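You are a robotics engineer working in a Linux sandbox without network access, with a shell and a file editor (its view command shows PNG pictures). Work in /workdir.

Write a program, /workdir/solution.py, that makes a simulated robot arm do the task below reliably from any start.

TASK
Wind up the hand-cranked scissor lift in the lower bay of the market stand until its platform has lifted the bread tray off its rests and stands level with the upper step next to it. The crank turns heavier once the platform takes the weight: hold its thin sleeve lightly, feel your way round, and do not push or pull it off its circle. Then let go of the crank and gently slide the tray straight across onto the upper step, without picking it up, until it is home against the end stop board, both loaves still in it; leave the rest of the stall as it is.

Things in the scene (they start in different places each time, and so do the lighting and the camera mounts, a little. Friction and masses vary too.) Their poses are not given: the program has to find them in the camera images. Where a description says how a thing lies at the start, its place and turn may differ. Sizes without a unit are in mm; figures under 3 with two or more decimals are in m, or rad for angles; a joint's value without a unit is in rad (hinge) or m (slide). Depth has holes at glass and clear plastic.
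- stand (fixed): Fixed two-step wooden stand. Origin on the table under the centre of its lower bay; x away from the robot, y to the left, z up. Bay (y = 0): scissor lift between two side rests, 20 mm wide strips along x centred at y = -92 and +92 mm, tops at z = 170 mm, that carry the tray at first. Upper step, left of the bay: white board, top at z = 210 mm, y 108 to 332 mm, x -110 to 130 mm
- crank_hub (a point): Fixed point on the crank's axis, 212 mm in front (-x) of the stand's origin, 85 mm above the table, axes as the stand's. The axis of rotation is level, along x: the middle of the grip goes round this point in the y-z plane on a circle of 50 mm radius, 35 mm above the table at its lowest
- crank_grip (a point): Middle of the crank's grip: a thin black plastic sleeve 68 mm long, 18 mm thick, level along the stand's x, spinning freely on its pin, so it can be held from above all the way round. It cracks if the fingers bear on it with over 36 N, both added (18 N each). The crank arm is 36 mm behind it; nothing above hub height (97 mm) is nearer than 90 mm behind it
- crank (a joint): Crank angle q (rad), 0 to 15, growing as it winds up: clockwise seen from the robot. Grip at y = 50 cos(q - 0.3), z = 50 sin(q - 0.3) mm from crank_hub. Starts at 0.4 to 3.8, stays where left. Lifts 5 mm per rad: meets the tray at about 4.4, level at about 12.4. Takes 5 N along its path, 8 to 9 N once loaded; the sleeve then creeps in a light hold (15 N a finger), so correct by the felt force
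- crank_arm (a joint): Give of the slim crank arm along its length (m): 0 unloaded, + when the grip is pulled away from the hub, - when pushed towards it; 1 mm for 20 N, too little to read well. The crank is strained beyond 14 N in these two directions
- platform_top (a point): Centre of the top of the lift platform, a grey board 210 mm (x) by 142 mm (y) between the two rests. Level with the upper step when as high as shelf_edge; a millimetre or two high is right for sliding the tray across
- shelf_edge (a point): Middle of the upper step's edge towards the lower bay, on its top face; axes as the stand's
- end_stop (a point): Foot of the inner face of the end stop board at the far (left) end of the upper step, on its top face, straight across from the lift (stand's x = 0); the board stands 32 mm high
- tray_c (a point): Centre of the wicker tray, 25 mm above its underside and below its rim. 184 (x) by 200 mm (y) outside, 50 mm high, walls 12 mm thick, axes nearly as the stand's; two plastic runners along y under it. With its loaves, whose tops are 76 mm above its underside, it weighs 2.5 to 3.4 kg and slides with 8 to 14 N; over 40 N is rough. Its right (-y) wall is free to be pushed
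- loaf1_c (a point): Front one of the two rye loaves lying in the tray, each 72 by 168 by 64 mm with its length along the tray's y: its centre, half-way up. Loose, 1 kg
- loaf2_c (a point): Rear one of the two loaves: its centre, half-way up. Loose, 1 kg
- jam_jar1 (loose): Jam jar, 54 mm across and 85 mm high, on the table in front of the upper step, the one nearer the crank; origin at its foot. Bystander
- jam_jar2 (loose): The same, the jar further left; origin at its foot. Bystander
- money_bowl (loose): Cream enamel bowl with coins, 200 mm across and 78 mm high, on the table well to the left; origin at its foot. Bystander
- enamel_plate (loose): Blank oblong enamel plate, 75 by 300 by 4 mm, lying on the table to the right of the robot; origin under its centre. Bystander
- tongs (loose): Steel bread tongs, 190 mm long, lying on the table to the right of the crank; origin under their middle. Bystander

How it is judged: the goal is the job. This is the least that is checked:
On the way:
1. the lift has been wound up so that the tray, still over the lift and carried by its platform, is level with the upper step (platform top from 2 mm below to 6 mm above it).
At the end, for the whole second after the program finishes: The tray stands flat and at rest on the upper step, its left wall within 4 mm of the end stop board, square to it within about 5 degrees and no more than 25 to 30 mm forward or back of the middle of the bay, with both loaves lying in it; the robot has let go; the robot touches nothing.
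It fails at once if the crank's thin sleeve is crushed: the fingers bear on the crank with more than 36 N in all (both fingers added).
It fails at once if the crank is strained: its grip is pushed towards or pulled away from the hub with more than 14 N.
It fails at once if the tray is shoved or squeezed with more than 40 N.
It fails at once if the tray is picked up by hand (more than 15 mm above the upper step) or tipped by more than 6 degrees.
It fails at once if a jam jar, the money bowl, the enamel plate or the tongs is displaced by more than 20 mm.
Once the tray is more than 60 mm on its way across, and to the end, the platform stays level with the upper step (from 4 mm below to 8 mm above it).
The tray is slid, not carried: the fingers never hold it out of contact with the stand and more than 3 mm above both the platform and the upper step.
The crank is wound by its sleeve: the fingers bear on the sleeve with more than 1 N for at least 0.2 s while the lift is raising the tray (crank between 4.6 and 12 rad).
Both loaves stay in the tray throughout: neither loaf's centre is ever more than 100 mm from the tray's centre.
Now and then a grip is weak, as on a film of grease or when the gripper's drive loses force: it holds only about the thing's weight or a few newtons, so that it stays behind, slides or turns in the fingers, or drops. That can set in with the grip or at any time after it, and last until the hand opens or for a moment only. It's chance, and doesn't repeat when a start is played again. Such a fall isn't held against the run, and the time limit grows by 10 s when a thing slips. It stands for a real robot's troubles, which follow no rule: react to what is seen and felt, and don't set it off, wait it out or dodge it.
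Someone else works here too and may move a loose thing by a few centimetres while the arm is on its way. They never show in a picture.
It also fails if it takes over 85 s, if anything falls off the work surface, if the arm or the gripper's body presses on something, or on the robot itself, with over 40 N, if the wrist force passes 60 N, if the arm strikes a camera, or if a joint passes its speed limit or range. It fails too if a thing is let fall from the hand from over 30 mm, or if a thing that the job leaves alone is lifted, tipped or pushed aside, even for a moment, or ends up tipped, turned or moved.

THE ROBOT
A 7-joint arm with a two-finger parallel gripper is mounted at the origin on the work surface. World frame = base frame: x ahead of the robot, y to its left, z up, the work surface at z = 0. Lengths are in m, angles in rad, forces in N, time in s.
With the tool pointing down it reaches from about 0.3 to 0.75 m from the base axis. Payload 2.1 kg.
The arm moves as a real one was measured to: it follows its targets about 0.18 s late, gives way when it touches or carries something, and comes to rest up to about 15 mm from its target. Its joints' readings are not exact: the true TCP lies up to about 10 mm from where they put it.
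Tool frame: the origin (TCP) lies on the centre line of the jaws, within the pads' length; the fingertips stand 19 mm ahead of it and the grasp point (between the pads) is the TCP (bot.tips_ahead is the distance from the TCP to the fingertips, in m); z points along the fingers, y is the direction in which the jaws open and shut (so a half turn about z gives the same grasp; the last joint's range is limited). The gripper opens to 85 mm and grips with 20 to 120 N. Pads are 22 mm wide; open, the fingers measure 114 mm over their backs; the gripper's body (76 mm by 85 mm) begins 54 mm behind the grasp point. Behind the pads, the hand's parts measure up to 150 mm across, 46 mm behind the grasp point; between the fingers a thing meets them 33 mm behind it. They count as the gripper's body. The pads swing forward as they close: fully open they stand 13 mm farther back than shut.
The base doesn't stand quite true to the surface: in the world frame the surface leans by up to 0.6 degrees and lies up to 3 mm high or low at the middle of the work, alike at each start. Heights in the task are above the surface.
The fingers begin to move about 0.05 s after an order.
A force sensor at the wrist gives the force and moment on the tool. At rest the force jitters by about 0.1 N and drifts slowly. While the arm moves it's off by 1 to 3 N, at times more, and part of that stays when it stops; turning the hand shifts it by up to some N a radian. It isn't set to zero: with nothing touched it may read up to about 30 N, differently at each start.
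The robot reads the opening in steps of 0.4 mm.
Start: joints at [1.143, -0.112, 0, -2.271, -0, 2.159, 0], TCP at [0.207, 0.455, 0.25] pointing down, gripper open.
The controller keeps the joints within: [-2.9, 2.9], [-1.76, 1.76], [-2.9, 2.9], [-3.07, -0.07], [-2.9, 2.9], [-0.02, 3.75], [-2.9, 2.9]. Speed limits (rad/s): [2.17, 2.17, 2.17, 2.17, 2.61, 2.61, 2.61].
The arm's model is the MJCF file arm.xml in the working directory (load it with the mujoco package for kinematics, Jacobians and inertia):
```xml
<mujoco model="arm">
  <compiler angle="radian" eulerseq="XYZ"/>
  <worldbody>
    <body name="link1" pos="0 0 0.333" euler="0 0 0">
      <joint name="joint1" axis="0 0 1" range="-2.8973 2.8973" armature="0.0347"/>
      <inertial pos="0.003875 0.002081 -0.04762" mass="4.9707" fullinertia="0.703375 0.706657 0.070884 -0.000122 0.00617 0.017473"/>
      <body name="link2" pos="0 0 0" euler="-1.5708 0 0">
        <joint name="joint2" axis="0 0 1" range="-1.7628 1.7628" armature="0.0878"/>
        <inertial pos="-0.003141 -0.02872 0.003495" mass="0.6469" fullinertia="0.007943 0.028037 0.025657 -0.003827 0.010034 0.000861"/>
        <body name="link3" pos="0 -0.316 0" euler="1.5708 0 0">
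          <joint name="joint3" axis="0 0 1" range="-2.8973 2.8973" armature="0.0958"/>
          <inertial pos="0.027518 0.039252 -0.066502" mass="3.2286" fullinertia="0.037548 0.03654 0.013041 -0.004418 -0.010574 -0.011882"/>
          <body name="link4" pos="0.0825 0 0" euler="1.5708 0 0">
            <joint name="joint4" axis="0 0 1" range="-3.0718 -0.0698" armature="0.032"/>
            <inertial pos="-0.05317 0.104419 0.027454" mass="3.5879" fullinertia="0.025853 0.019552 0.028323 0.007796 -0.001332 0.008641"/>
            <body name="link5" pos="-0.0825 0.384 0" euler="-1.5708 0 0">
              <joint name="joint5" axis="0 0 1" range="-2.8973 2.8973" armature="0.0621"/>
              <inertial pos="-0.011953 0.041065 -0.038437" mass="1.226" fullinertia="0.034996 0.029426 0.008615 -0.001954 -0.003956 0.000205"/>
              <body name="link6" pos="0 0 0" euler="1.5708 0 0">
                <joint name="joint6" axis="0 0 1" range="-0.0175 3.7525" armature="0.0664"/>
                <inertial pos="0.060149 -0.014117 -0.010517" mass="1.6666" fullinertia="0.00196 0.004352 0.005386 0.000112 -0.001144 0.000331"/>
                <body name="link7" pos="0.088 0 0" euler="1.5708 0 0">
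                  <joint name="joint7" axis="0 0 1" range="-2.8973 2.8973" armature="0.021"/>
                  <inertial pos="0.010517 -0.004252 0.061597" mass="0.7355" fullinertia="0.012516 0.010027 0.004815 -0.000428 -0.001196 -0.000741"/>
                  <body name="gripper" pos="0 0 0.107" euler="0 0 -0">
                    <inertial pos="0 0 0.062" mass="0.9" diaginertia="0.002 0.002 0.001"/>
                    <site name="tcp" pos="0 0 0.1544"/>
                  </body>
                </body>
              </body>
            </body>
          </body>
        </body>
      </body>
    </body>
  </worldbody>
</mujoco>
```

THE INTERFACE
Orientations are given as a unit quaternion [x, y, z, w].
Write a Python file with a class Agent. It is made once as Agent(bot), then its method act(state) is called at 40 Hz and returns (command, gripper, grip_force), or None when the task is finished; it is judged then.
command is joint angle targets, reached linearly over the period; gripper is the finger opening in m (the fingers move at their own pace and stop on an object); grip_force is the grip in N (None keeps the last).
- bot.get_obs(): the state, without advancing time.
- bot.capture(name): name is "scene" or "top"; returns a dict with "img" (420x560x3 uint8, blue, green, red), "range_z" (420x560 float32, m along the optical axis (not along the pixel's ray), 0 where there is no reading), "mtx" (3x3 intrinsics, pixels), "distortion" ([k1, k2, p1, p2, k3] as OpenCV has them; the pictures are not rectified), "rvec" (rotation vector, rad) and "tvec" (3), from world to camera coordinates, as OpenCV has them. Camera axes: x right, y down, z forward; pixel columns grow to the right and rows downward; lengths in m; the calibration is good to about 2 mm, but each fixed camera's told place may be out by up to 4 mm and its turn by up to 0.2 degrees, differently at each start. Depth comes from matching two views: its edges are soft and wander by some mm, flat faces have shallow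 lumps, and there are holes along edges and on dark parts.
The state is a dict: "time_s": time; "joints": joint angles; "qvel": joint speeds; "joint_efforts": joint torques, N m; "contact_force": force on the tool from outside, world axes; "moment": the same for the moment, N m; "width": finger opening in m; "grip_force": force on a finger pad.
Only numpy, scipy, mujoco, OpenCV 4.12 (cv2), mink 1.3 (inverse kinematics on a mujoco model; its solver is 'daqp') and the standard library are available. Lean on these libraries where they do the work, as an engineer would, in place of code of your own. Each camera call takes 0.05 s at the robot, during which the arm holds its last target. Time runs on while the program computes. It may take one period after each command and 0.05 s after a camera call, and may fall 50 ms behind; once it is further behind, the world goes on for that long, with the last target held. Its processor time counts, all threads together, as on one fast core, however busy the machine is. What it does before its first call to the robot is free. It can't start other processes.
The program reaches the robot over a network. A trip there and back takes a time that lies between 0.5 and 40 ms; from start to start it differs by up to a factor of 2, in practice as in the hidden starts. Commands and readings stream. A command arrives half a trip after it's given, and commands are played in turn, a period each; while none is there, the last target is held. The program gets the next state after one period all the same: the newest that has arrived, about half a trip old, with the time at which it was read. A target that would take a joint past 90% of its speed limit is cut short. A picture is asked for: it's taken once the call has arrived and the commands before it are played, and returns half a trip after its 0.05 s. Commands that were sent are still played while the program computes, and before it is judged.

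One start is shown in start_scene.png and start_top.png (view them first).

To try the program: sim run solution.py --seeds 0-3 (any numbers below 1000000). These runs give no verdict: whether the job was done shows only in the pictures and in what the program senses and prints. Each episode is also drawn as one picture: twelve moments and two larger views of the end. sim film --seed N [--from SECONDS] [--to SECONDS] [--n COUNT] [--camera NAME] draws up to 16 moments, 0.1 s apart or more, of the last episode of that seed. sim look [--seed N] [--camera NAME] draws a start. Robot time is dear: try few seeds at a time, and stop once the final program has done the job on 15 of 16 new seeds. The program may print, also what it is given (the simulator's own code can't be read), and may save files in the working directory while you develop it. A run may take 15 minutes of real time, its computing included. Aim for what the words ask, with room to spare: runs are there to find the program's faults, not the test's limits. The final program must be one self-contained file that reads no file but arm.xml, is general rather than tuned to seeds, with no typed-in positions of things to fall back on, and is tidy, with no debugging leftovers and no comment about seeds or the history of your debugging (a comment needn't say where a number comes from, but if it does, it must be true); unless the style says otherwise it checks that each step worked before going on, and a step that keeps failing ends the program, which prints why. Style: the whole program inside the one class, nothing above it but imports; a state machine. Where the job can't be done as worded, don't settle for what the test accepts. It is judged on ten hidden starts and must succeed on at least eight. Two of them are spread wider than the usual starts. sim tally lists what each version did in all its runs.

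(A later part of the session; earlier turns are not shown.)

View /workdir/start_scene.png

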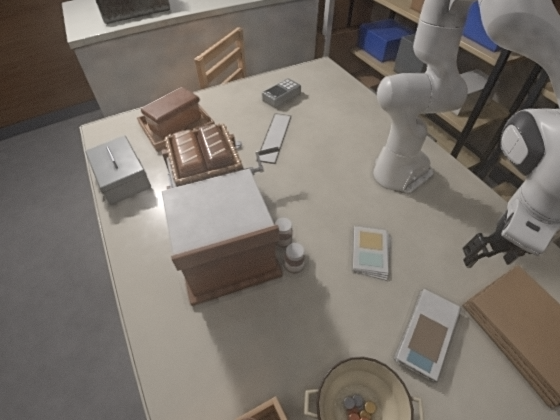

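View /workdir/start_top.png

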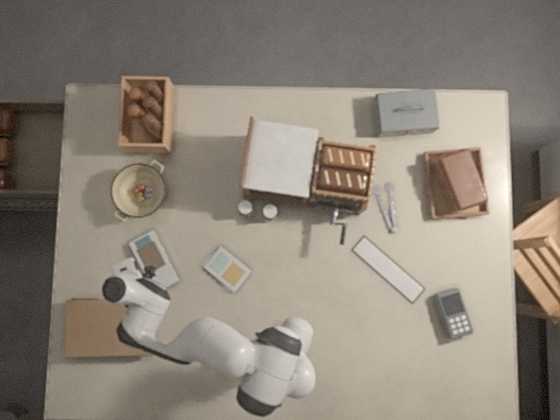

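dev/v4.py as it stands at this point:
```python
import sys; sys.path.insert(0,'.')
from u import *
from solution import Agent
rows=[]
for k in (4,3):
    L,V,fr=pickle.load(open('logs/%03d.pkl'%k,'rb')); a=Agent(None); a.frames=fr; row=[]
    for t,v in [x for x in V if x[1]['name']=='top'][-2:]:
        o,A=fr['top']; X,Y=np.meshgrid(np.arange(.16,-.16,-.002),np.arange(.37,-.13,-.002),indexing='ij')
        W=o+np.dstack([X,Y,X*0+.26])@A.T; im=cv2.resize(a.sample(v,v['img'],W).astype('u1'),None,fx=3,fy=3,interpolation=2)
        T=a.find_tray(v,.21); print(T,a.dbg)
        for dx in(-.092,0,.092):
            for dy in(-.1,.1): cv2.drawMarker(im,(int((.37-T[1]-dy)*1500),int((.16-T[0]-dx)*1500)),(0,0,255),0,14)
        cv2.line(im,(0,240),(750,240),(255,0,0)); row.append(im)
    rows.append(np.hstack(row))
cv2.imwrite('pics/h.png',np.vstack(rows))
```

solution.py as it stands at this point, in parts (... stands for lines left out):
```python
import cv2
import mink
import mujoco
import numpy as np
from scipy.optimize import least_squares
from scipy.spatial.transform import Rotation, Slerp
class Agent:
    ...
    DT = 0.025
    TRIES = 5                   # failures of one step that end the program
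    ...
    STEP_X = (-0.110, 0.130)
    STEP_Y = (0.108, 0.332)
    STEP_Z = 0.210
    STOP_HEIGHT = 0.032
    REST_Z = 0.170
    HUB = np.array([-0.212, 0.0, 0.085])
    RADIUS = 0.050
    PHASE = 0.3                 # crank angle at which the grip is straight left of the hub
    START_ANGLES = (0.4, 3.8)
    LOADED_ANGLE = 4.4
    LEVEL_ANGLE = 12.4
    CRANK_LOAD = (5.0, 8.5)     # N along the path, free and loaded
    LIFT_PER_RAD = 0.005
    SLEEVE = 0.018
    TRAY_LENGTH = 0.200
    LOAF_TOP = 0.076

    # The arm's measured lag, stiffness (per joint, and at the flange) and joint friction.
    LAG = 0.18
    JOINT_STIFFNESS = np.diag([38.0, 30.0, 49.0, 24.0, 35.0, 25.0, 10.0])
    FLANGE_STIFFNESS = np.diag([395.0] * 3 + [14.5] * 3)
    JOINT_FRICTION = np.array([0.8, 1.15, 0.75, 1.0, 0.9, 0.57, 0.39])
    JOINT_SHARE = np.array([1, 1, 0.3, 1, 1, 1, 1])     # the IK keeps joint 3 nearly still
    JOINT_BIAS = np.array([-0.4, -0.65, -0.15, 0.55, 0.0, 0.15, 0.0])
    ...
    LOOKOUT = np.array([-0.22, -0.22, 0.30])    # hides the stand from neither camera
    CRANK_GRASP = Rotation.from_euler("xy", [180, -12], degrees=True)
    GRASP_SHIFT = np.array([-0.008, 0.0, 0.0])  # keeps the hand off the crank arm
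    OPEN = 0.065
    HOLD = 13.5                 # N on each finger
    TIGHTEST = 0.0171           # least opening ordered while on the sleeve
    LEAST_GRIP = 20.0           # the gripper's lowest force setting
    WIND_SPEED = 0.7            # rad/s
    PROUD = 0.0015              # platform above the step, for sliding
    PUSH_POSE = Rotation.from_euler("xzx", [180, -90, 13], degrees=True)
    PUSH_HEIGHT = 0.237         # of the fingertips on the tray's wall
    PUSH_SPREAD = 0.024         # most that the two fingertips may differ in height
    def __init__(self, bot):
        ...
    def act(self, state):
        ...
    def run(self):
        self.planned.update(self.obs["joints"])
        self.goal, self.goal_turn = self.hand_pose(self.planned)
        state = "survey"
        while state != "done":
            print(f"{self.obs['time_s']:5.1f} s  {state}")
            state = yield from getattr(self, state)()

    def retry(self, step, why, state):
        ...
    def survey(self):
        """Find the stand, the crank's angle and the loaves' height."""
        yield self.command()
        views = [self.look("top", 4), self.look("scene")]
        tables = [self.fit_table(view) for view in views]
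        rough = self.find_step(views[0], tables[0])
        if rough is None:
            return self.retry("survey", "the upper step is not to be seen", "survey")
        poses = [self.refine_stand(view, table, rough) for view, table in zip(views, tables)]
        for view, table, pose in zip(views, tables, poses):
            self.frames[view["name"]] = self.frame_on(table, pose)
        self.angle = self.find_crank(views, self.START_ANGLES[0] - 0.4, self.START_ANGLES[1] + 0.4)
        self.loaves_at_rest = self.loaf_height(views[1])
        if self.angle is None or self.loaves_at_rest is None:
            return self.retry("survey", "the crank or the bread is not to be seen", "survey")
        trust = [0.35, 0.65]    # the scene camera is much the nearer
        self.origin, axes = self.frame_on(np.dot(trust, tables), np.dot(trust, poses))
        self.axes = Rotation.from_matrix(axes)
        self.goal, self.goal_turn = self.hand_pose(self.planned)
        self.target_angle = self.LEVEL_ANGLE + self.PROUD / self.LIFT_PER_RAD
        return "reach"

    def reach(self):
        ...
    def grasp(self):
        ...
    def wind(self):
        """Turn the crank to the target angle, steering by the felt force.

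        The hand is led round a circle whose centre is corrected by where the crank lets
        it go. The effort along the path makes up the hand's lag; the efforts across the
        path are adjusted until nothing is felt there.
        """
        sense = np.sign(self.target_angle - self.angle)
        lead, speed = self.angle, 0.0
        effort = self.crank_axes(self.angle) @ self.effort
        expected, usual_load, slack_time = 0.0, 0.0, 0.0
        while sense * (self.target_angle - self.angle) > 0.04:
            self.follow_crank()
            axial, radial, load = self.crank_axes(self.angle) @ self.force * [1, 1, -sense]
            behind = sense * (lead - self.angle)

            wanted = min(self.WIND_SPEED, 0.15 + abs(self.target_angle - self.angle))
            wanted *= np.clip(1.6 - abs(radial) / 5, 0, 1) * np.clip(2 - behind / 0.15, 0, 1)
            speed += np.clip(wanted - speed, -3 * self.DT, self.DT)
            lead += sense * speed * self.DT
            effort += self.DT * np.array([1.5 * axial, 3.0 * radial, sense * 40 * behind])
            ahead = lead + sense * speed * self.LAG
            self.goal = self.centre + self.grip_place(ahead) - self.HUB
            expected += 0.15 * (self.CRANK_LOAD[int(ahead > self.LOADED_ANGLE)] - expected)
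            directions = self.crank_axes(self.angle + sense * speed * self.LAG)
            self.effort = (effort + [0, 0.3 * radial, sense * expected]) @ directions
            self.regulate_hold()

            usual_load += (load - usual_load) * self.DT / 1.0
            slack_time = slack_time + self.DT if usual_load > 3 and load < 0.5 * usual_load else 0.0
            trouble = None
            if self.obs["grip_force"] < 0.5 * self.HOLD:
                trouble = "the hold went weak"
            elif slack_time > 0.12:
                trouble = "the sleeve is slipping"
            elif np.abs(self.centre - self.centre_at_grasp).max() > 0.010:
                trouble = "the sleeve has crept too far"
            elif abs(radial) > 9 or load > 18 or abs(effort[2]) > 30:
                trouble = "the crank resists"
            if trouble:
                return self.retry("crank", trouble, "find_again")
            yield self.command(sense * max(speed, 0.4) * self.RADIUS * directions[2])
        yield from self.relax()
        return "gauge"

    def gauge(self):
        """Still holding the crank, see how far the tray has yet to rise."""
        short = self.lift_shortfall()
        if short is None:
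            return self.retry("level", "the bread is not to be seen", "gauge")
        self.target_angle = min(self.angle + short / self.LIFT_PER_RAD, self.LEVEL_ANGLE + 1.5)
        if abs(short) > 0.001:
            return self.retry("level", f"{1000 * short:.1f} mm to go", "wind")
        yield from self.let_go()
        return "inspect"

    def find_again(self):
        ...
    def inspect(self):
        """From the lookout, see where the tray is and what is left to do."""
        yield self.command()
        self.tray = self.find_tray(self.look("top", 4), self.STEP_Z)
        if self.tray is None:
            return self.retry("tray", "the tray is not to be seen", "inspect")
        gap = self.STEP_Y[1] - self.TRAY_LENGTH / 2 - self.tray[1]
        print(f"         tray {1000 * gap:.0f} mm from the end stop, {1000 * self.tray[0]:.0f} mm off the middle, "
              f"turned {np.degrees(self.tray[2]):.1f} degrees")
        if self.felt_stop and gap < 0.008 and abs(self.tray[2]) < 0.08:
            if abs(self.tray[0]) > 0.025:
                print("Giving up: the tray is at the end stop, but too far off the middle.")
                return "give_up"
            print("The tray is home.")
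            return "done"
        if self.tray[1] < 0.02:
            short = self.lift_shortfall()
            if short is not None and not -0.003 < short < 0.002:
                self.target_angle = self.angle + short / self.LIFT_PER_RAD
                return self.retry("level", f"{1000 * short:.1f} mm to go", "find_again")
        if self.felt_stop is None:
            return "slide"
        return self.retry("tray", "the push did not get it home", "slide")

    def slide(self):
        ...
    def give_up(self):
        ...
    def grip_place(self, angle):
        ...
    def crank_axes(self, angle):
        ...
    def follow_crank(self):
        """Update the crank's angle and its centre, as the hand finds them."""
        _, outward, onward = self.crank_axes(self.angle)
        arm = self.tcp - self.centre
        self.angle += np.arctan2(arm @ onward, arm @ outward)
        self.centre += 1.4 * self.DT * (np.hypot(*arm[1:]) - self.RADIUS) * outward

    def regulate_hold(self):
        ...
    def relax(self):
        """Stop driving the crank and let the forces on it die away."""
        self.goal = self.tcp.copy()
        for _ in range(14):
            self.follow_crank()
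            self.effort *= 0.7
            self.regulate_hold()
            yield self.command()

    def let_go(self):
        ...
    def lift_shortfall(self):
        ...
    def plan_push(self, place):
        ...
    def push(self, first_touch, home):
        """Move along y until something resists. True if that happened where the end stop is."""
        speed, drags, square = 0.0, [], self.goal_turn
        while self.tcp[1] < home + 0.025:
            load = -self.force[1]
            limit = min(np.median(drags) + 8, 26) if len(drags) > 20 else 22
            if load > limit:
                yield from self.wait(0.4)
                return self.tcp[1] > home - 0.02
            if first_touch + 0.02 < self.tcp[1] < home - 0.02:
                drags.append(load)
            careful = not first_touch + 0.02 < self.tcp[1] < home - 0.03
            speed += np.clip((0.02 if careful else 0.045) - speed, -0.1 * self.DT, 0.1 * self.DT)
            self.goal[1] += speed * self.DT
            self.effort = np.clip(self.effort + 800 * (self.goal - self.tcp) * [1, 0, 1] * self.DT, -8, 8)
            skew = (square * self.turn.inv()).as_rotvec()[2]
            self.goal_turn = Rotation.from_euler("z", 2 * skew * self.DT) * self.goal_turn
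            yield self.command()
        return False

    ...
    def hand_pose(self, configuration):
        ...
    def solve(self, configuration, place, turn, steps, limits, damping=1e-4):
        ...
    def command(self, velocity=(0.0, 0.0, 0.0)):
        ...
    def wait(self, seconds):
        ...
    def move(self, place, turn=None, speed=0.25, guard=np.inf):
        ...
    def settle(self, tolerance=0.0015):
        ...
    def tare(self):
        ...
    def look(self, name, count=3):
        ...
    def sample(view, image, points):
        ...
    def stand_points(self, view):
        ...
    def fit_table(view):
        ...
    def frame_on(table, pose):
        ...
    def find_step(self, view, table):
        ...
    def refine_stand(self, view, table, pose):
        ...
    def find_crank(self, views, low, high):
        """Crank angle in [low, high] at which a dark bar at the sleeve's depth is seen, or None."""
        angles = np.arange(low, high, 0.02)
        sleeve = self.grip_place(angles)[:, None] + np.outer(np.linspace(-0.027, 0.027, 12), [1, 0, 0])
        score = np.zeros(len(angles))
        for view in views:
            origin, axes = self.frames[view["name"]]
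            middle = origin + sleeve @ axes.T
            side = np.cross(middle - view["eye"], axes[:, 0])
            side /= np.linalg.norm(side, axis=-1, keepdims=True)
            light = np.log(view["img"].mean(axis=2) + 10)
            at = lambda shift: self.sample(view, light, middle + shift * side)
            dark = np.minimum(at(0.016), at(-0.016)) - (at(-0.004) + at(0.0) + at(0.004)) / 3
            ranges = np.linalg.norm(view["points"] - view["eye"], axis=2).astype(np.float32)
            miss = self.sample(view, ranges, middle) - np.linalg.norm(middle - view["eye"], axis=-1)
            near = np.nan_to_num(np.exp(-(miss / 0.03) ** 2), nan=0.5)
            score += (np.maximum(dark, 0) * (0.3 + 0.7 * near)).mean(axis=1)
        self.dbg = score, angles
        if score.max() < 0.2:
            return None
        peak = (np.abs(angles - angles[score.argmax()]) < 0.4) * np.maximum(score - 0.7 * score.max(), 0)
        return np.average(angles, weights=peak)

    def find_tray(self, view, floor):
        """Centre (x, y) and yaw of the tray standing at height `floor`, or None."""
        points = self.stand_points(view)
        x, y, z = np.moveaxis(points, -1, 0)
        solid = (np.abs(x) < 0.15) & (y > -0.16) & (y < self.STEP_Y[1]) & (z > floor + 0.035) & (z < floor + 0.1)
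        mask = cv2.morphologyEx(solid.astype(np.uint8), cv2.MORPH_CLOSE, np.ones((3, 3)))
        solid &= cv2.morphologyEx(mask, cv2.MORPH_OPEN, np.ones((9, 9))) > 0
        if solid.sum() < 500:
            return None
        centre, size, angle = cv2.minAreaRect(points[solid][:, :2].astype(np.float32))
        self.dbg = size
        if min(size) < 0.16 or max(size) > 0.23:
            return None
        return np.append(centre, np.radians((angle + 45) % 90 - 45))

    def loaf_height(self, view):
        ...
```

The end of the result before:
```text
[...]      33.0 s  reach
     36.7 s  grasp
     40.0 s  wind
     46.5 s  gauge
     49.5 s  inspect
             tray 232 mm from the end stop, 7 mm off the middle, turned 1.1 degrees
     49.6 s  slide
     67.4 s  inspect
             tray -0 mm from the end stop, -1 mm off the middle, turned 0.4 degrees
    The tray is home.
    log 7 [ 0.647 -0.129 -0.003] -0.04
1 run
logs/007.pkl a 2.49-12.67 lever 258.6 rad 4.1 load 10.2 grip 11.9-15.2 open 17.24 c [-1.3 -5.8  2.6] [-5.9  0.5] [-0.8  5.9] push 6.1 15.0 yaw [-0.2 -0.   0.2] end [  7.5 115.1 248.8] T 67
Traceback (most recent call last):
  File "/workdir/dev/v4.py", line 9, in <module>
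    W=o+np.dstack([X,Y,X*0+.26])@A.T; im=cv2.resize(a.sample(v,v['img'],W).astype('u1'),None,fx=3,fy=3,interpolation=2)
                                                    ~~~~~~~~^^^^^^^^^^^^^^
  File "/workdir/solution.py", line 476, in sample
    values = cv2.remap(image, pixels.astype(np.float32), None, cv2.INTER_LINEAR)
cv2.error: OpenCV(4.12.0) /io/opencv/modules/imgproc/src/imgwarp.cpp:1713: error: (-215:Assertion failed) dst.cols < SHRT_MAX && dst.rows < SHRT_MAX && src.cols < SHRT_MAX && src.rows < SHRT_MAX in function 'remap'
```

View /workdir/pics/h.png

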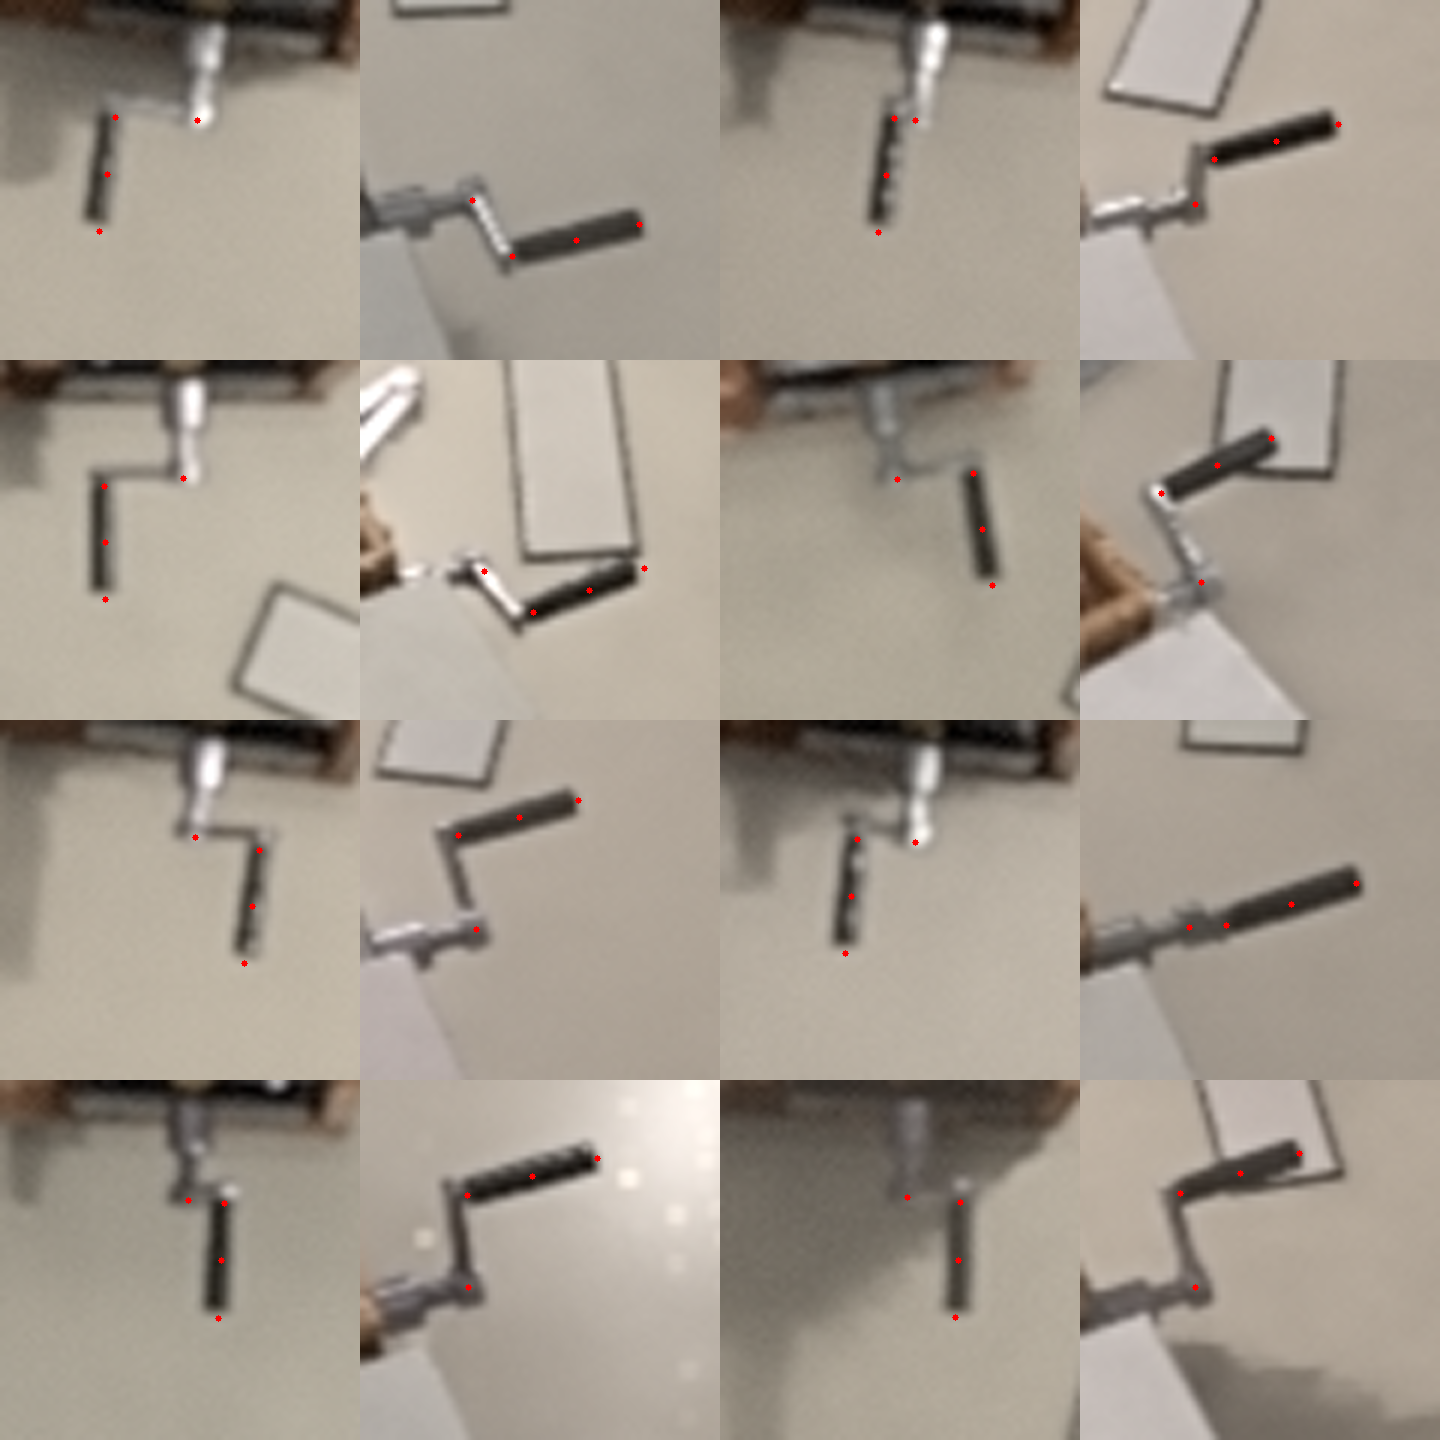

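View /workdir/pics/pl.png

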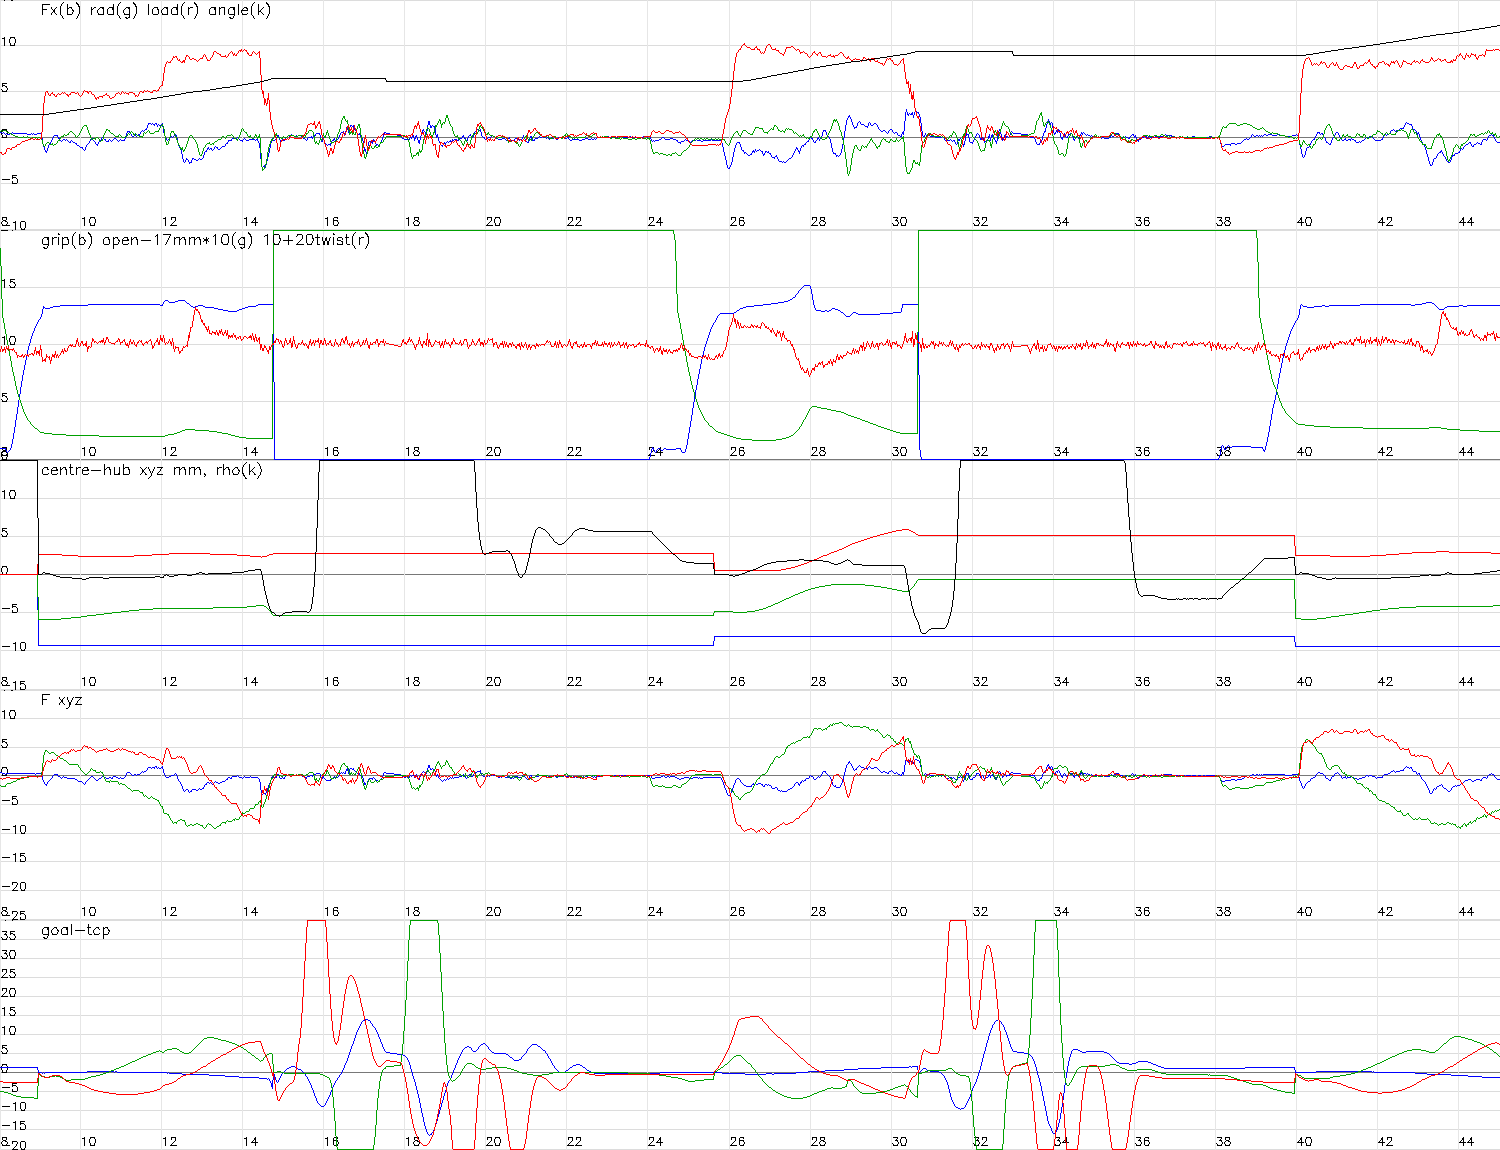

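```bash
cd /workdir; sed -i 's/a.sample(v,v\[.img.\],W)/np.array([a.sample(v,v["img"],w) for w in W])/' dev/v4.py; cat >> dev/v4.py <<'E'
for k in range(1,8):
    L,V,fr=pickle.load(open('logs/%03d.pkl'%k,'rb')); a.frames=fr; h=[a.loaf_height(v) for t,v in V if v['name']=='scene']; print(k,(np.array(h)-h[0])*1e3)
E
python dev/v4.py
```

View /workdir/pics/h.png

```text
[-0.0017 -0.0007 -0.0066] (0.19416414201259613, 0.18651442229747772)
[-0.0136  0.2324  0.0007] (0.1829759031534195, 0.19895640015602112)
[ 0.0025  0.0005 -0.0125] (0.19171951711177826, 0.18103653192520142)
[-0.0029  0.2337  0.0028] (0.18394659459590912, 0.19657178223133087)
1 [ 0.      3.8089 38.5762 41.7112 41.8111]
2 [ 0.     41.1328 40.9512]
3 [ 0.     40.7222 40.9055]
4 [ 0.     41.2863 41.3723]
5 [ 0.     41.2917 41.357 ]
6 [ 0.     40.5931 40.6245]
7 [ 0.      8.2513 23.3623 41.5776 41.5892]
```

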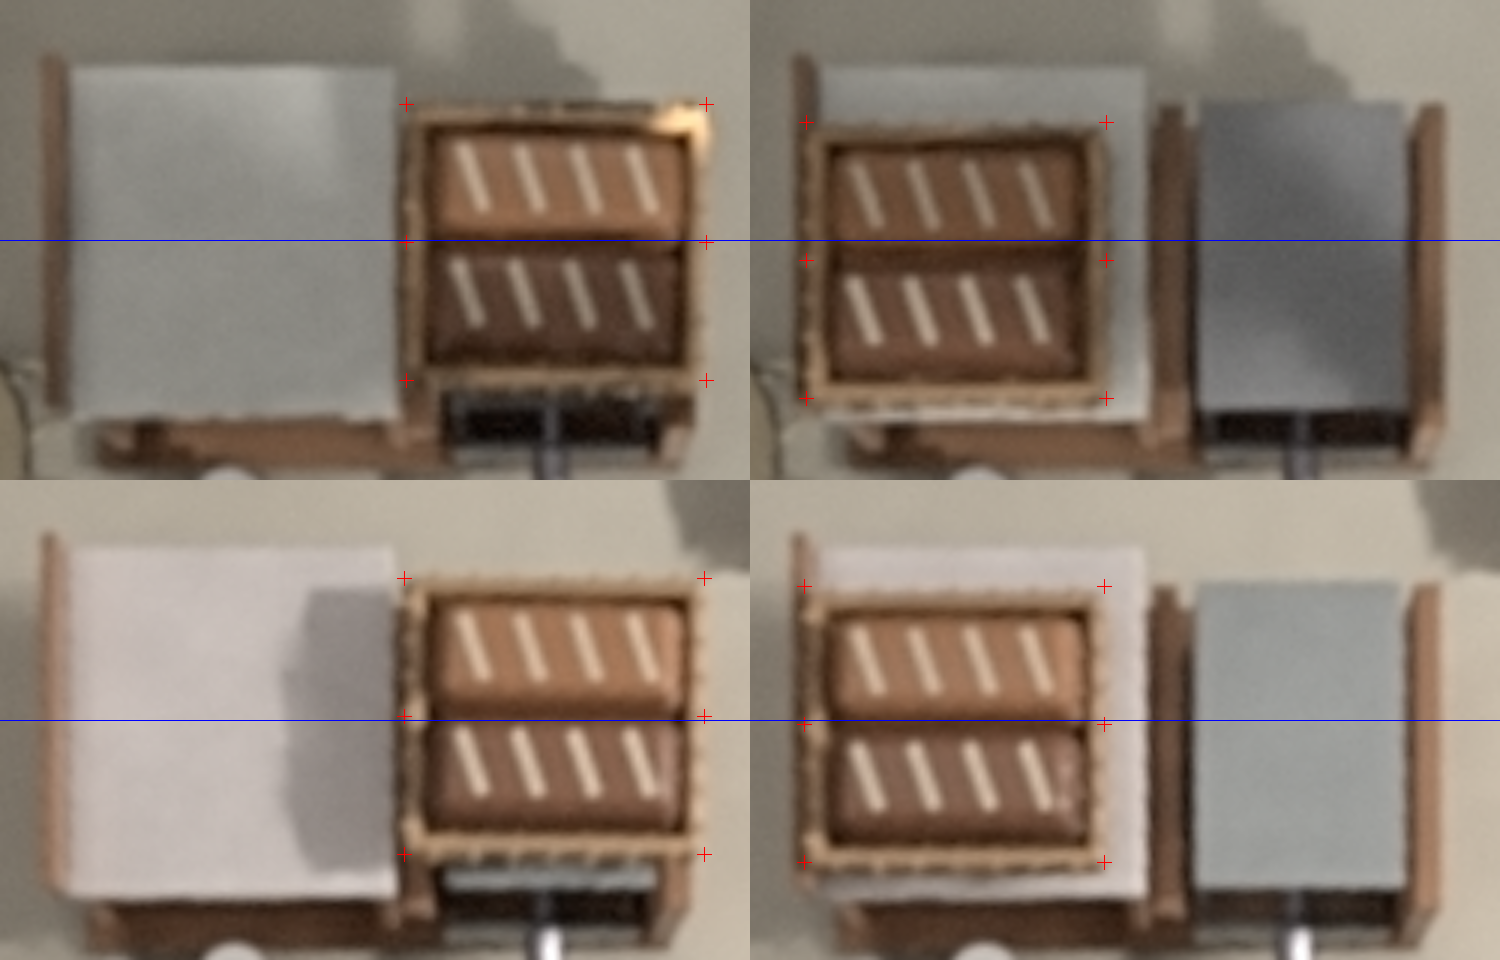

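```bash
cd /workdir; python - <<'E'
import pickle,numpy as np
np.set_printoptions(precision=1,suppress=True,linewidth=150)
for k in(4,7):
  L=pickle.load(open('logs/%03d.pkl'%k,'rb'))[0]
  for l in [l for l in L if l['state']=='slide' and l['goal'][2]<.26][::22]: print(round(l['time_s'],1),l['tcp']*1e3,l['goal']*1e3,l['F'],l['eff'],round(l['tw'],2),round(l['grip_force'],1))
  print()
E
```

```text
31.6 [ -55.7 -151.5  279.2] [ -17.4 -143.8  259.3] [-0.4 -0.8  0.6] [0. 0. 0.] -0.02 0.0
32.1 [  -9.9 -139.6  242.2] [  -1.7 -139.3  248.1] [ 0.4 -0.2 -0.6] [0.3 0.  0.3] 0.01 0.0
32.6 [  -1.6 -139.1  251.7] [  -1.7 -139.3  248.1] [ 0.1 -0.1  0. ] [3.6 0.7 2.1] 0.0 0.0
33.2 [  -0.7 -137.1  251.7] [  -1.7 -132.5  248.1] [ 0.2 -0.5 -0.1] [3.4 0.7 0.8] 0.01 0.0
33.8 [   1.7 -126.4  249.9] [  -1.7 -121.5  248.1] [ 0.1 -0.4  0.1] [ 2.3  0.7 -0.3] 0.01 0.0
34.3 [   1.6 -120.8  248.2] [  -1.7 -110.5  248.1] [-0.9 -2.5  2.1] [ 0.9  0.7 -0.6] 0.05 1.4
34.9 [   1.5 -120.   248.3] [ -1.7 -99.5 248.1] [-0.8 -6.9  2.9] [-0.6  0.7 -0.7] 0.17 3.5
35.4 [   2.2 -112.   248.3] [ -1.7 -88.5 248.1] [ 0.8 -7.4  3.2] [-2.2  0.7 -0.7] 0.11 3.8
36.0 [   0.7 -101.2  248.3] [ -1.7 -77.5 248.1] [ 1.6 -7.8  3.2] [-3.6  0.7 -0.8] 0.1 3.8
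36.5 [ -0.9 -90.3 248.3] [ -1.7 -63.7 248.1] [ 1.4 -8.   3.4] [-4.2  0.7 -0.9] 0.06 3.9
37.0 [ -2.5 -68.2 248.1] [ -1.7 -39.  248.1] [ 0.5 -8.   3.6] [-4.2  0.7 -1. ] 0.01 3.8
37.6 [ -2.8 -43.6 248.5] [ -1.7 -14.2 248.1] [ 0.1 -8.   4.4] [-3.7  0.7 -1. ] -0.04 3.9
38.1 [ -2.3 -18.5 248.5] [ -1.7  10.5 248.1] [-0.3 -8.   4.3] [-3.3  0.7 -1.2] -0.07 3.9
38.7 [ -1.8   5.9 248.4] [ -1.7  35.3 248.1] [ 0.3 -8.2  4.6] [-3.2  0.7 -1.4] -0.07 3.9
39.2 [ -1.5  30.6 248.3] [ -1.7  60.  248.1] [-0.1 -8.1  5.2] [-3.2  0.7 -1.5] -0.07 4.0
39.8 [ -2.2  55.7 247.6] [ -1.7  84.8 248.1] [-0.6 -8.   5.3] [-3.3  0.7 -1.5] -0.01 4.8
40.4 [ -3.6  80.4 247.9] [ -1.7 109.5 248.1] [ 0.4 -7.9  2.7] [-2.7  0.7 -1.4] 0.0 3.8
40.9 [ -5.2 103.9 248. ] [ -1.7 127.1 248.1] [ 0.3 -7.1  2.4] [-1.5  0.7 -1.3] -0.0 3.5
41.5 [ -5.2 113.  248.1] [ -1.7 138.1 248.1] [-0.1 -7.3  2.5] [ 0.1  0.7 -1.3] -0.06 3.8
42.0 [ -5.1 116.4 248.1] [ -1.7 149.1 248.1] [ -1.4 -11.7   4.4] [ 1.6  0.7 -1.3] -0.18 6.0
42.5 [ -4.8 116.9 248.3] [ -1.7 159.1 248.1] [ -2.8 -16.3   4.6] [ 2.9  0.7 -1.3] -0.33 8.3
43.1 [ -4.8 117.  248.3] [ -1.9 155.4 248.1] [ -3.3 -16.8   5.1] [ 2.7  0.7 -1.3] -0.34 8.3
43.6 [ -4.5 115.8 248.3] [ -3.6 118.6 248.2] [-3.4 -5.4  4. ] [ 1.1  0.3 -0.5] -0.21 2.3
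44.2 [ -1.7  94.3 246.5] [ -4.8  92.1 248.3] [-0.3 -0.6  0.7] [ 0.  0. -0.] -0.01 0.0

52.9 [ -44.1 -149.   277.6] [  -8.3 -143.   259.3] [-0.5 -0.2  1.3] [0. 0. 0.] 0.02 0.0
53.4 [   0.1 -137.5  241.9] [   7.4 -138.6  248.1] [ 0.2  0.  -0.1] [ 0.3 -0.   0.3] 0.01 0.0
54.0 [   7.  -138.5  251.2] [   7.4 -138.6  248.1] [-0.1 -0.1 -0. ] [3.1 0.2 2.1] 0.01 0.0
54.5 [   8.  -136.1  251.3] [   7.4 -131.3  248.1] [ 0.  -0.2 -0.1] [3.2 0.2 1. ] -0.0 0.0
55.0 [  11.4 -126.5  248.9] [   7.4 -120.3  248.1] [-0.1 -0.4  0.2] [ 1.9  0.2 -0.1] -0.02 0.0
55.6 [  11.5 -120.7  245.3] [   7.4 -109.3  248.1] [-0.2 -2.5  0.3] [0.1 0.2 0.7] 0.03 1.1
56.1 [  11.3 -120.1  245.5] [  7.4 -98.3 248.1] [ 1.8 -6.6 -0.6] [-1.7  0.2  1.9] 0.05 3.3
56.7 [   9.1 -110.   245.6] [  7.4 -87.3 248.1] [ 1.6 -6.  -1.3] [-2.8  0.2  3.1] 0.11 3.0
57.2 [  7.4 -99.  245.8] [  7.4 -76.3 248.1] [ 0.9 -6.  -2.8] [-3.2  0.2  4.1] 0.05 3.0
57.8 [  6.4 -87.6 246. ] [  7.4 -60.6 248.1] [ 0.1 -6.1 -3.6] [-2.9  0.2  5.1] -0.05 3.0
58.4 [  7.  -63.5 247.4] [  7.4 -35.9 248.1] [ 0.3 -5.8 -3.2] [-2.5  0.2  5.9] -0.11 2.7
58.9 [  7.2 -39.  247.3] [  7.4 -11.1 248.1] [-0.2 -6.2 -4. ] [-2.3  0.2  6.2] -0.1 2.8
59.5 [  7.4 -14.5 247.1] [  7.4  13.6 248.1] [-0.3 -5.5 -4. ] [-2.3  0.2  6.6] -0.07 2.8
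60.0 [  7.6  10.6 247.1] [  7.4  38.4 248.1] [ 0.3 -5.4 -4.7] [-2.3  0.2  7. ] -0.07 2.7
60.5 [  7.6  35.7 247. ] [  7.4  63.1 248.1] [ 0.  -6.  -5.1] [-2.4  0.2  7.5] -0.08 2.7
61.1 [  7.7  60.5 248.6] [  7.4  87.9 248.1] [ 0.3 -6.3 -4.7] [-2.5  0.2  7.7] -0.09 2.8
61.6 [  7.8  85.3 248.7] [  7.4 112.6 248.1] [-0.  -5.6 -4.1] [-2.7  0.2  7.5] -0.07 2.9
62.2 [  7.7 106.6 248.7] [  7.4 127.7 248.1] [ 0.4 -5.7 -4.2] [-2.9  0.2  7.2] -0.08 2.8
62.8 [  7.5 114.4 248.7] [  7.4 138.7 248.1] [ 0.1 -7.3 -3.6] [-3.   0.2  7. ] -0.1 3.2
63.3 [  7.5 114.9 248.8] [  7.4 149.7 248.1] [ -0.4 -12.3  -2.9] [-3.   0.2  6.7] -0.23 6.1
63.9 [  7.5 115.1 248.8] [  7.4 153.2 248.1] [ -0.6 -14.8  -2.5] [-3.   0.2  6.6] -0.27 7.3
64.4 [  7.5 114.6 248.8] [  7.4 129.5 248.4] [-0.3 -9.6 -2.1] [-1.9  0.1  4.1] -0.24 4.3
65.0 [  7.7 101.7 249.1] [  7.5  93.1 248.8] [ 0.2  0.4 -0.2] [-0.1  0.   0.3] -0.03 0.0
```

```bash
cd /workdir; python - <<'E'
s=open('solution.py').read()
def R(a,b):
    global s
    assert s.count(a)==1,a
    s=s.replace(a,b)
def B(a,b,new):
    global s
    i=s.index(a); j=s.index(b,i); s=s[:i]+new+s[j:]
R('''        speed, drags, square = 0.0, [], self.goal_turn
''','''        speed, drags, square = 0.0, [], self.goal_turn
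        self.effort = np.zeros(3)
''')
B('            self.effort = np.clip(self.effort + 800 * (self.goal - self.tcp) * [1, 0, 1]','            skew =','''            self.goal[0] -= np.clip(self.goal[0] / 0.2, -0.03, 0.03) * speed * self.DT
            error = self.goal - self.tcp
            self.effort += self.DT * np.array([800 * error[0], 2 * (0.8 * min(load, 10) - self.effort[1]), 500 * error[2]])
            self.effort = np.clip(self.effort, [-6, 0, -4], [6, 8, 4])
''')
R('''self.goal_turn
            yield self.command()
        return False''','''self.goal_turn
            yield self.command((0.0, speed, 0.0))
        return False''')
R('''"""Move along y until something resists. True if that happened where the end stop is."""''','''"""Move along y, tending to the bay's middle, until something resists.

        `first_touch` and `home` are the TCP's y at the tray's wall now and once it is home.
        Returns whether the resistance came where the end stop is.
        """''')
R('''        lead, speed = self.angle, 0.0
''','''        start, lead, speed = self.angle, self.angle, 0.0
''')
B('            slack_time = slack_time +','            trouble = None','''            slack = self.angle > start + 0.1 and load < max(0.5 * usual_load, 2.5)
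            slack_time = slack_time + self.DT if slack else 0.0
''')
R('''            self.follow_crank()
            axial''','''            off_circle = self.follow_crank()
            axial''')
R('elif slack_time > 0.12:','elif slack_time > 0.12 or abs(off_circle) > 0.006:')
R('''as the hand finds them."""''','''as the hand finds them.

        Returns how far the hand is outside the circle.
        """''')
R('''        self.centre += 1.4 * self.DT * (np.hypot(*arm[1:]) - self.RADIUS) * outward
''','''        off_circle = np.hypot(*arm[1:]) - self.RADIUS
        self.centre += 1.4 * self.DT * off_circle * outward
        return off_circle
''')
R('''        if abs(short) > 0.001:
''','''        print(f"         platform {1000 * (self.PROUD - short):.1f} mm above the upper step")
        if not -0.002 < short < 0.001:
''')
R('''self.retry("level", f"{1000 * short:.1f} mm to go", "wind")''','''self.retry("level", "the platform is not level", "wind")''')
R('''self.retry("level", f"{1000 * short:.1f} mm to go", "find_again")''','''self.retry("level", "the platform is not level", "find_again")''')
R('''        self.dbg = score, angles
''',''); R('''        self.dbg = size
''','')
R('''    SLEEVE = 0.018
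    TRAY_LENGTH = 0.200
    LOAF_TOP = 0.076
''','''    SLEEVE = 0.018
    TRAY_LENGTH = 0.200
''')
open('solution.py','w').write(s)
E
cat solution.py dev/wrap.txt > dev/w.py; sim run dev/w.py --seeds 5 | grep -v 'drawn\|printed'
sed 's/todo=\[6.0,9.0\]/todo=[0.0,10.6]/' dev/slip.txt > dev/slip2.txt
cat >> dev/slip2.txt <<'E'
    def plan_push(s,place):
        # force the strongly leaning push by planning for a farther point
        return Base.plan_push(s,place+[0.135,-0.06,0])
E
cat solution.py dev/wrap.txt dev/slip2.txt > dev/ws.py; sim run dev/ws.py --seeds 7 | grep -v 'drawn\|printed'; python dev/a4.py 8; python - <<'E'
import pickle,numpy as np
np.set_printoptions(precision=1,suppress=True,linewidth=150)
for k in(8,9):
  L=pickle.load(open('logs/%03d.pkl'%k,'rb'))[0]
  for l in [l for l in L if l['state']=='slide' and l['goal'][2]<.26][::25]: print(round(l['time_s'],1),l['tcp']*1e3,l['goal']*1e3,l['F'],l['eff'],round(l['tw'],2),round(l['grip_force'],1),l['cmd'][1])
  print()
E
```

```text
seed 5: ran (46.61 s, 0.18 s of it while the program computed)
  peaks (forces smoothed over 0.04 s; joint_speed as a share of its limit): {'wrist_N': 16.01, 'joint_speed': 0.58}
      0.0 s  survey
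      0.0 s  reach
      5.8 s  grasp
      8.9 s  wind
     25.1 s  gauge
             platform 1.2 mm above the upper step
     28.1 s  inspect
             tray 233 mm from the end stop, -2 mm off the middle, turned -0.1 degrees
     28.2 s  slide
     44.9 s  inspect
             tray -0 mm from the end stop, -8 mm off the middle, turned -0.4 degrees
    The tray is home.
    log 8 [ 0.644 -0.022 -0.003] -0.07
1 run
seed 7: ran (69.55 s, 0.23 s of it while the program computed)
  peaks (forces smoothed over 0.04 s; joint_speed as a share of its limit): {'wrist_N': 15.26, 'joint_speed': 0.59}
      0.0 s  survey
      0.0 s  reach
      5.8 s  grasp
      8.8 s  wind
    SLIP at 8.8417
             crank: the sleeve has crept too far
     11.2 s  find_again
     13.4 s  reach
     17.7 s  grasp
     21.1 s  wind
    SLIP at 33.1917
             crank: the sleeve is slipping
     33.5 s  find_again
     36.3 s  reach
     41.0 s  grasp
     44.0 s  wind
     48.2 s  gauge
             platform 1.4 mm above the upper step
     51.2 s  inspect
             tray 231 mm from the end stop, -1 mm off the middle, turned 2.0 degrees
     51.2 s  slide
     67.8 s  inspect
             tray -1 mm from the end stop, -0 mm off the middle, turned 0.8 degrees
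    The tray is home.
    log 9 [ 0.63  -0.086 -0.003] -0.08
1 run
logs/008.pkl a 2.28-12.67 lever 257.5 rad 4.3 load 10.0 grip 11.9-14.3 open 17.29 c [-1.1 -1.9  0.6] [-2.4 -1.6] [1.1 2.2] push 6.6 15.7 yaw [-0.1  0.   0.2] end [ -1.9 116.8 247.1] T 45
logs/009.pkl a 1.11-12.67 lever 256.2 rad 5.1 load 10.1 grip 11.9-14.3 open 17.27 c [-1.2 -0.9  0.6] [-4.5 -2.4] [ 1.1 10.6] push 6.2 15.0 yaw [0.  0.1 0.1] end [ -1.5 117.3 246.8] T 68
31.5 [ -56.3 -151.7  279.2] [ -18.  -143.9  259.3] [ 0.  -0.2 -0.1] [0. 0. 0.] 0.02 0.0 0.065
32.1 [  -9.7 -140.4  242.8] [  -2.3 -139.4  248.1] [-0.1 -0.1 -0.4] [1.3 0.1 1. ] 0.01 0.0 0.065
32.7 [  -2.  -138.9  251.9] [  -2.3 -139.4  248.1] [0. 0. 0.] [-0.  0. -0.] -0.0 0.0 0.065
33.4 [  -3.7 -132.2  246.3] [  -2.2 -128.2  248.1] [-0.1 -0.3 -0.1] [ 0.8  0.1 -0.2] 0.01 0.0 0.065
34.0 [  -0.5 -121.1  245.7] [  -2.  -115.7  248.1] [-0.8 -1.7  0.6] [0.5 0.4 0.4] 0.02 0.5 0.065
34.6 [  -0.6 -119.5  245.8] [  -1.9 -103.2  248.1] [ 0.1 -7.1 -0.5] [-0.1  2.9  1.2] 0.18 3.5 0.065
35.2 [  -0.3 -100.7  245.9] [ -1.8 -90.7 248.1] [ 0.8 -6.5 -1.4] [-1.   4.7  1.9] 0.05 3.2 0.065
35.9 [ -1.5 -87.5 246. ] [ -1.7 -73.5 248.1] [ 0.5 -7.1 -1.6] [-1.4  5.2  2.5] 0.0 3.4 0.065
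36.5 [ -1.8 -58.1 247.1] [ -1.4 -45.4 248.1] [ 0.2 -6.4 -1.2] [-1.3  5.3  3.1] -0.03 3.2 0.065
37.1 [ -1.6 -30.2 246.9] [ -1.3 -17.2 248.1] [ 0.1 -6.3 -2.2] [-1.   5.2  3.5] -0.03 3.1 0.065
37.7 [ -1.2  -2.4 246.7] [ -1.1  10.9 248.1] [-0.3 -6.3 -2.2] [-0.9  5.2  3.9] -0.05 3.1 0.065
38.4 [ -0.5  25.3 246.6] [ -0.9  39.  248.1] [ 0.5 -6.6 -2.9] [-1.   5.2  4. ] -0.06 3.1 0.065
39.0 [ -1.2  54.6 246.7] [ -0.8  67.1 248.1] [ 0.1 -6.4 -2.2] [-1.2  5.2  4. ] -0.01 3.8 0.065
39.6 [ -1.8  81.8 247. ] [ -0.7  95.3 248.1] [ 0.6 -5.9 -2.6] [-0.8  5.1  4. ] 0.01 3.1 0.065
40.2 [ -2.6 106.1 247. ] [ -0.6 114.3 248.1] [ 0.3 -6.  -3. ] [-0.  5.  4.] -0.0 3.0 0.065
40.9 [ -1.8 116.1 247. ] [ -0.6 126.8 248.1] [-1.5 -8.3 -2. ] [0.8 5.3 4. ] -0.11 3.2 0.065
41.5 [ -1.9 116.8 247.1] [ -0.6 137.3 248.1] [ -2.7 -15.5  -1.5] [1.3 7.  4. ] -0.3 7.9 0.065
42.1 [ -1.8 116.5 247.1] [ -0.9 124.2 247.8] [ -3.1 -13.1  -1.6] [1.  5.  2.8] -0.27 6.2 0.065
42.7 [  1.6  97.1 246.8] [ -3.   91.5 248.1] [-0.   0.4  0.5] [0. 0. 0.] -0.04 0.0 0.065

54.5 [ -57.8 -147.3  278.1] [ -20.  -141.8  258.9] [-0.4  0.7 -0.2] [0. 0. 0.] 0.01 0.0 0.065
55.1 [ -12.2 -136.9  242.8] [  -4.2 -137.3  247.7] [ 0.1 -0.1 -0.1] [ 1.4 -0.1  0.9] -0.0 0.0 0.065
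55.7 [  -4.1 -137.3  252.4] [  -4.2 -137.3  247.7] [ 0.4  0.2 -0.2] [4.1 0.1 1.8] -0.01 0.0 0.065
56.4 [  -5.5 -129.5  245.7] [  -4.  -126.5  247.7] [ 0.  -0.1  0.2] [ 0.8  0.1 -0.3] -0.01 0.0 0.065
57.0 [  -1.8 -119.   244.8] [  -3.8 -114.   247.7] [-0.5 -1.8  0.3] [0.5 0.4 0.4] -0.04 0.5 0.065
57.6 [  -2.6 -116.2  245.3] [  -3.5 -101.5  247.7] [-1.1 -6.5 -0.3] [-0.4  3.   1.2] -0.24 3.2 0.065
58.2 [ -2.6 -98.1 245.4] [ -3.3 -89.  247.7] [-0.4 -6.1 -1.4] [-0.6  4.4  2. ] -0.02 3.0 0.065
58.9 [ -2.6 -83.1 245.5] [ -3.  -70.  247.7] [-0.  -6.8 -1.7] [-0.9  5.   2.7] -0.02 3.2 0.065
59.5 [ -2.4 -52.4 246.5] [ -2.6 -41.9 247.7] [-0.3 -6.2 -1.7] [-1.1  5.   3.2] -0.01 2.9 0.065
60.1 [ -2.2 -24.6 246.3] [ -2.3 -13.7 247.7] [-0.2 -5.8 -2.2] [-1.2  4.7  3.6] -0.0 2.9 0.065
60.7 [ -2.    3.3 246.3] [ -2.   14.4 247.7] [-0.2 -5.7 -2.4] [-1.2  4.6  4. ] -0.0 2.9 0.065
61.4 [ -1.8  31.4 246.2] [ -1.7  42.5 247.7] [ 0.1 -6.  -2.7] [-1.2  4.7  4. ] -0.03 2.9 0.065
62.0 [ -1.4  59.7 246.2] [ -1.5  70.6 247.7] [ 0.3 -5.6 -2.3] [-1.2  4.8  4. ] -0.02 3.0 0.065
62.6 [ -1.   88.2 246.4] [ -1.3  98.8 247.7] [ 0.4 -6.  -2.8] [-1.4  4.9  4. ] -0.02 2.9 0.065
63.2 [ -2.  109.4 246.7] [ -1.2 114.1 247.7] [ 0.4 -5.9 -4. ] [-1.2  4.6  4. ] 0.01 2.8 0.065
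63.9 [ -1.8 116.6 246.7] [ -1.1 126.6 247.7] [-1.2 -8.4 -1.8] [-0.8  5.3  4. ] -0.09 4.3 0.065
64.5 [ -1.4 117.3 246.8] [ -1.1 136.1 247.7] [ -2.9 -14.8   0.1] [-0.6  6.9  4. ] -0.18 7.0 0.065
65.1 [ -1.4 116.9 246.8] [ -1.2 119.1 247.3] [ -2.6 -10.6   0.3] [-0.4  4.2  2.4] -0.17 4.8 0.065
65.7 [  1.4  92.6 247.2] [ -8.1  90.4 252.5] [-0.1 -0.6 -0.1] [-0.  0.  0.] -0.01 0.0 0.065
```

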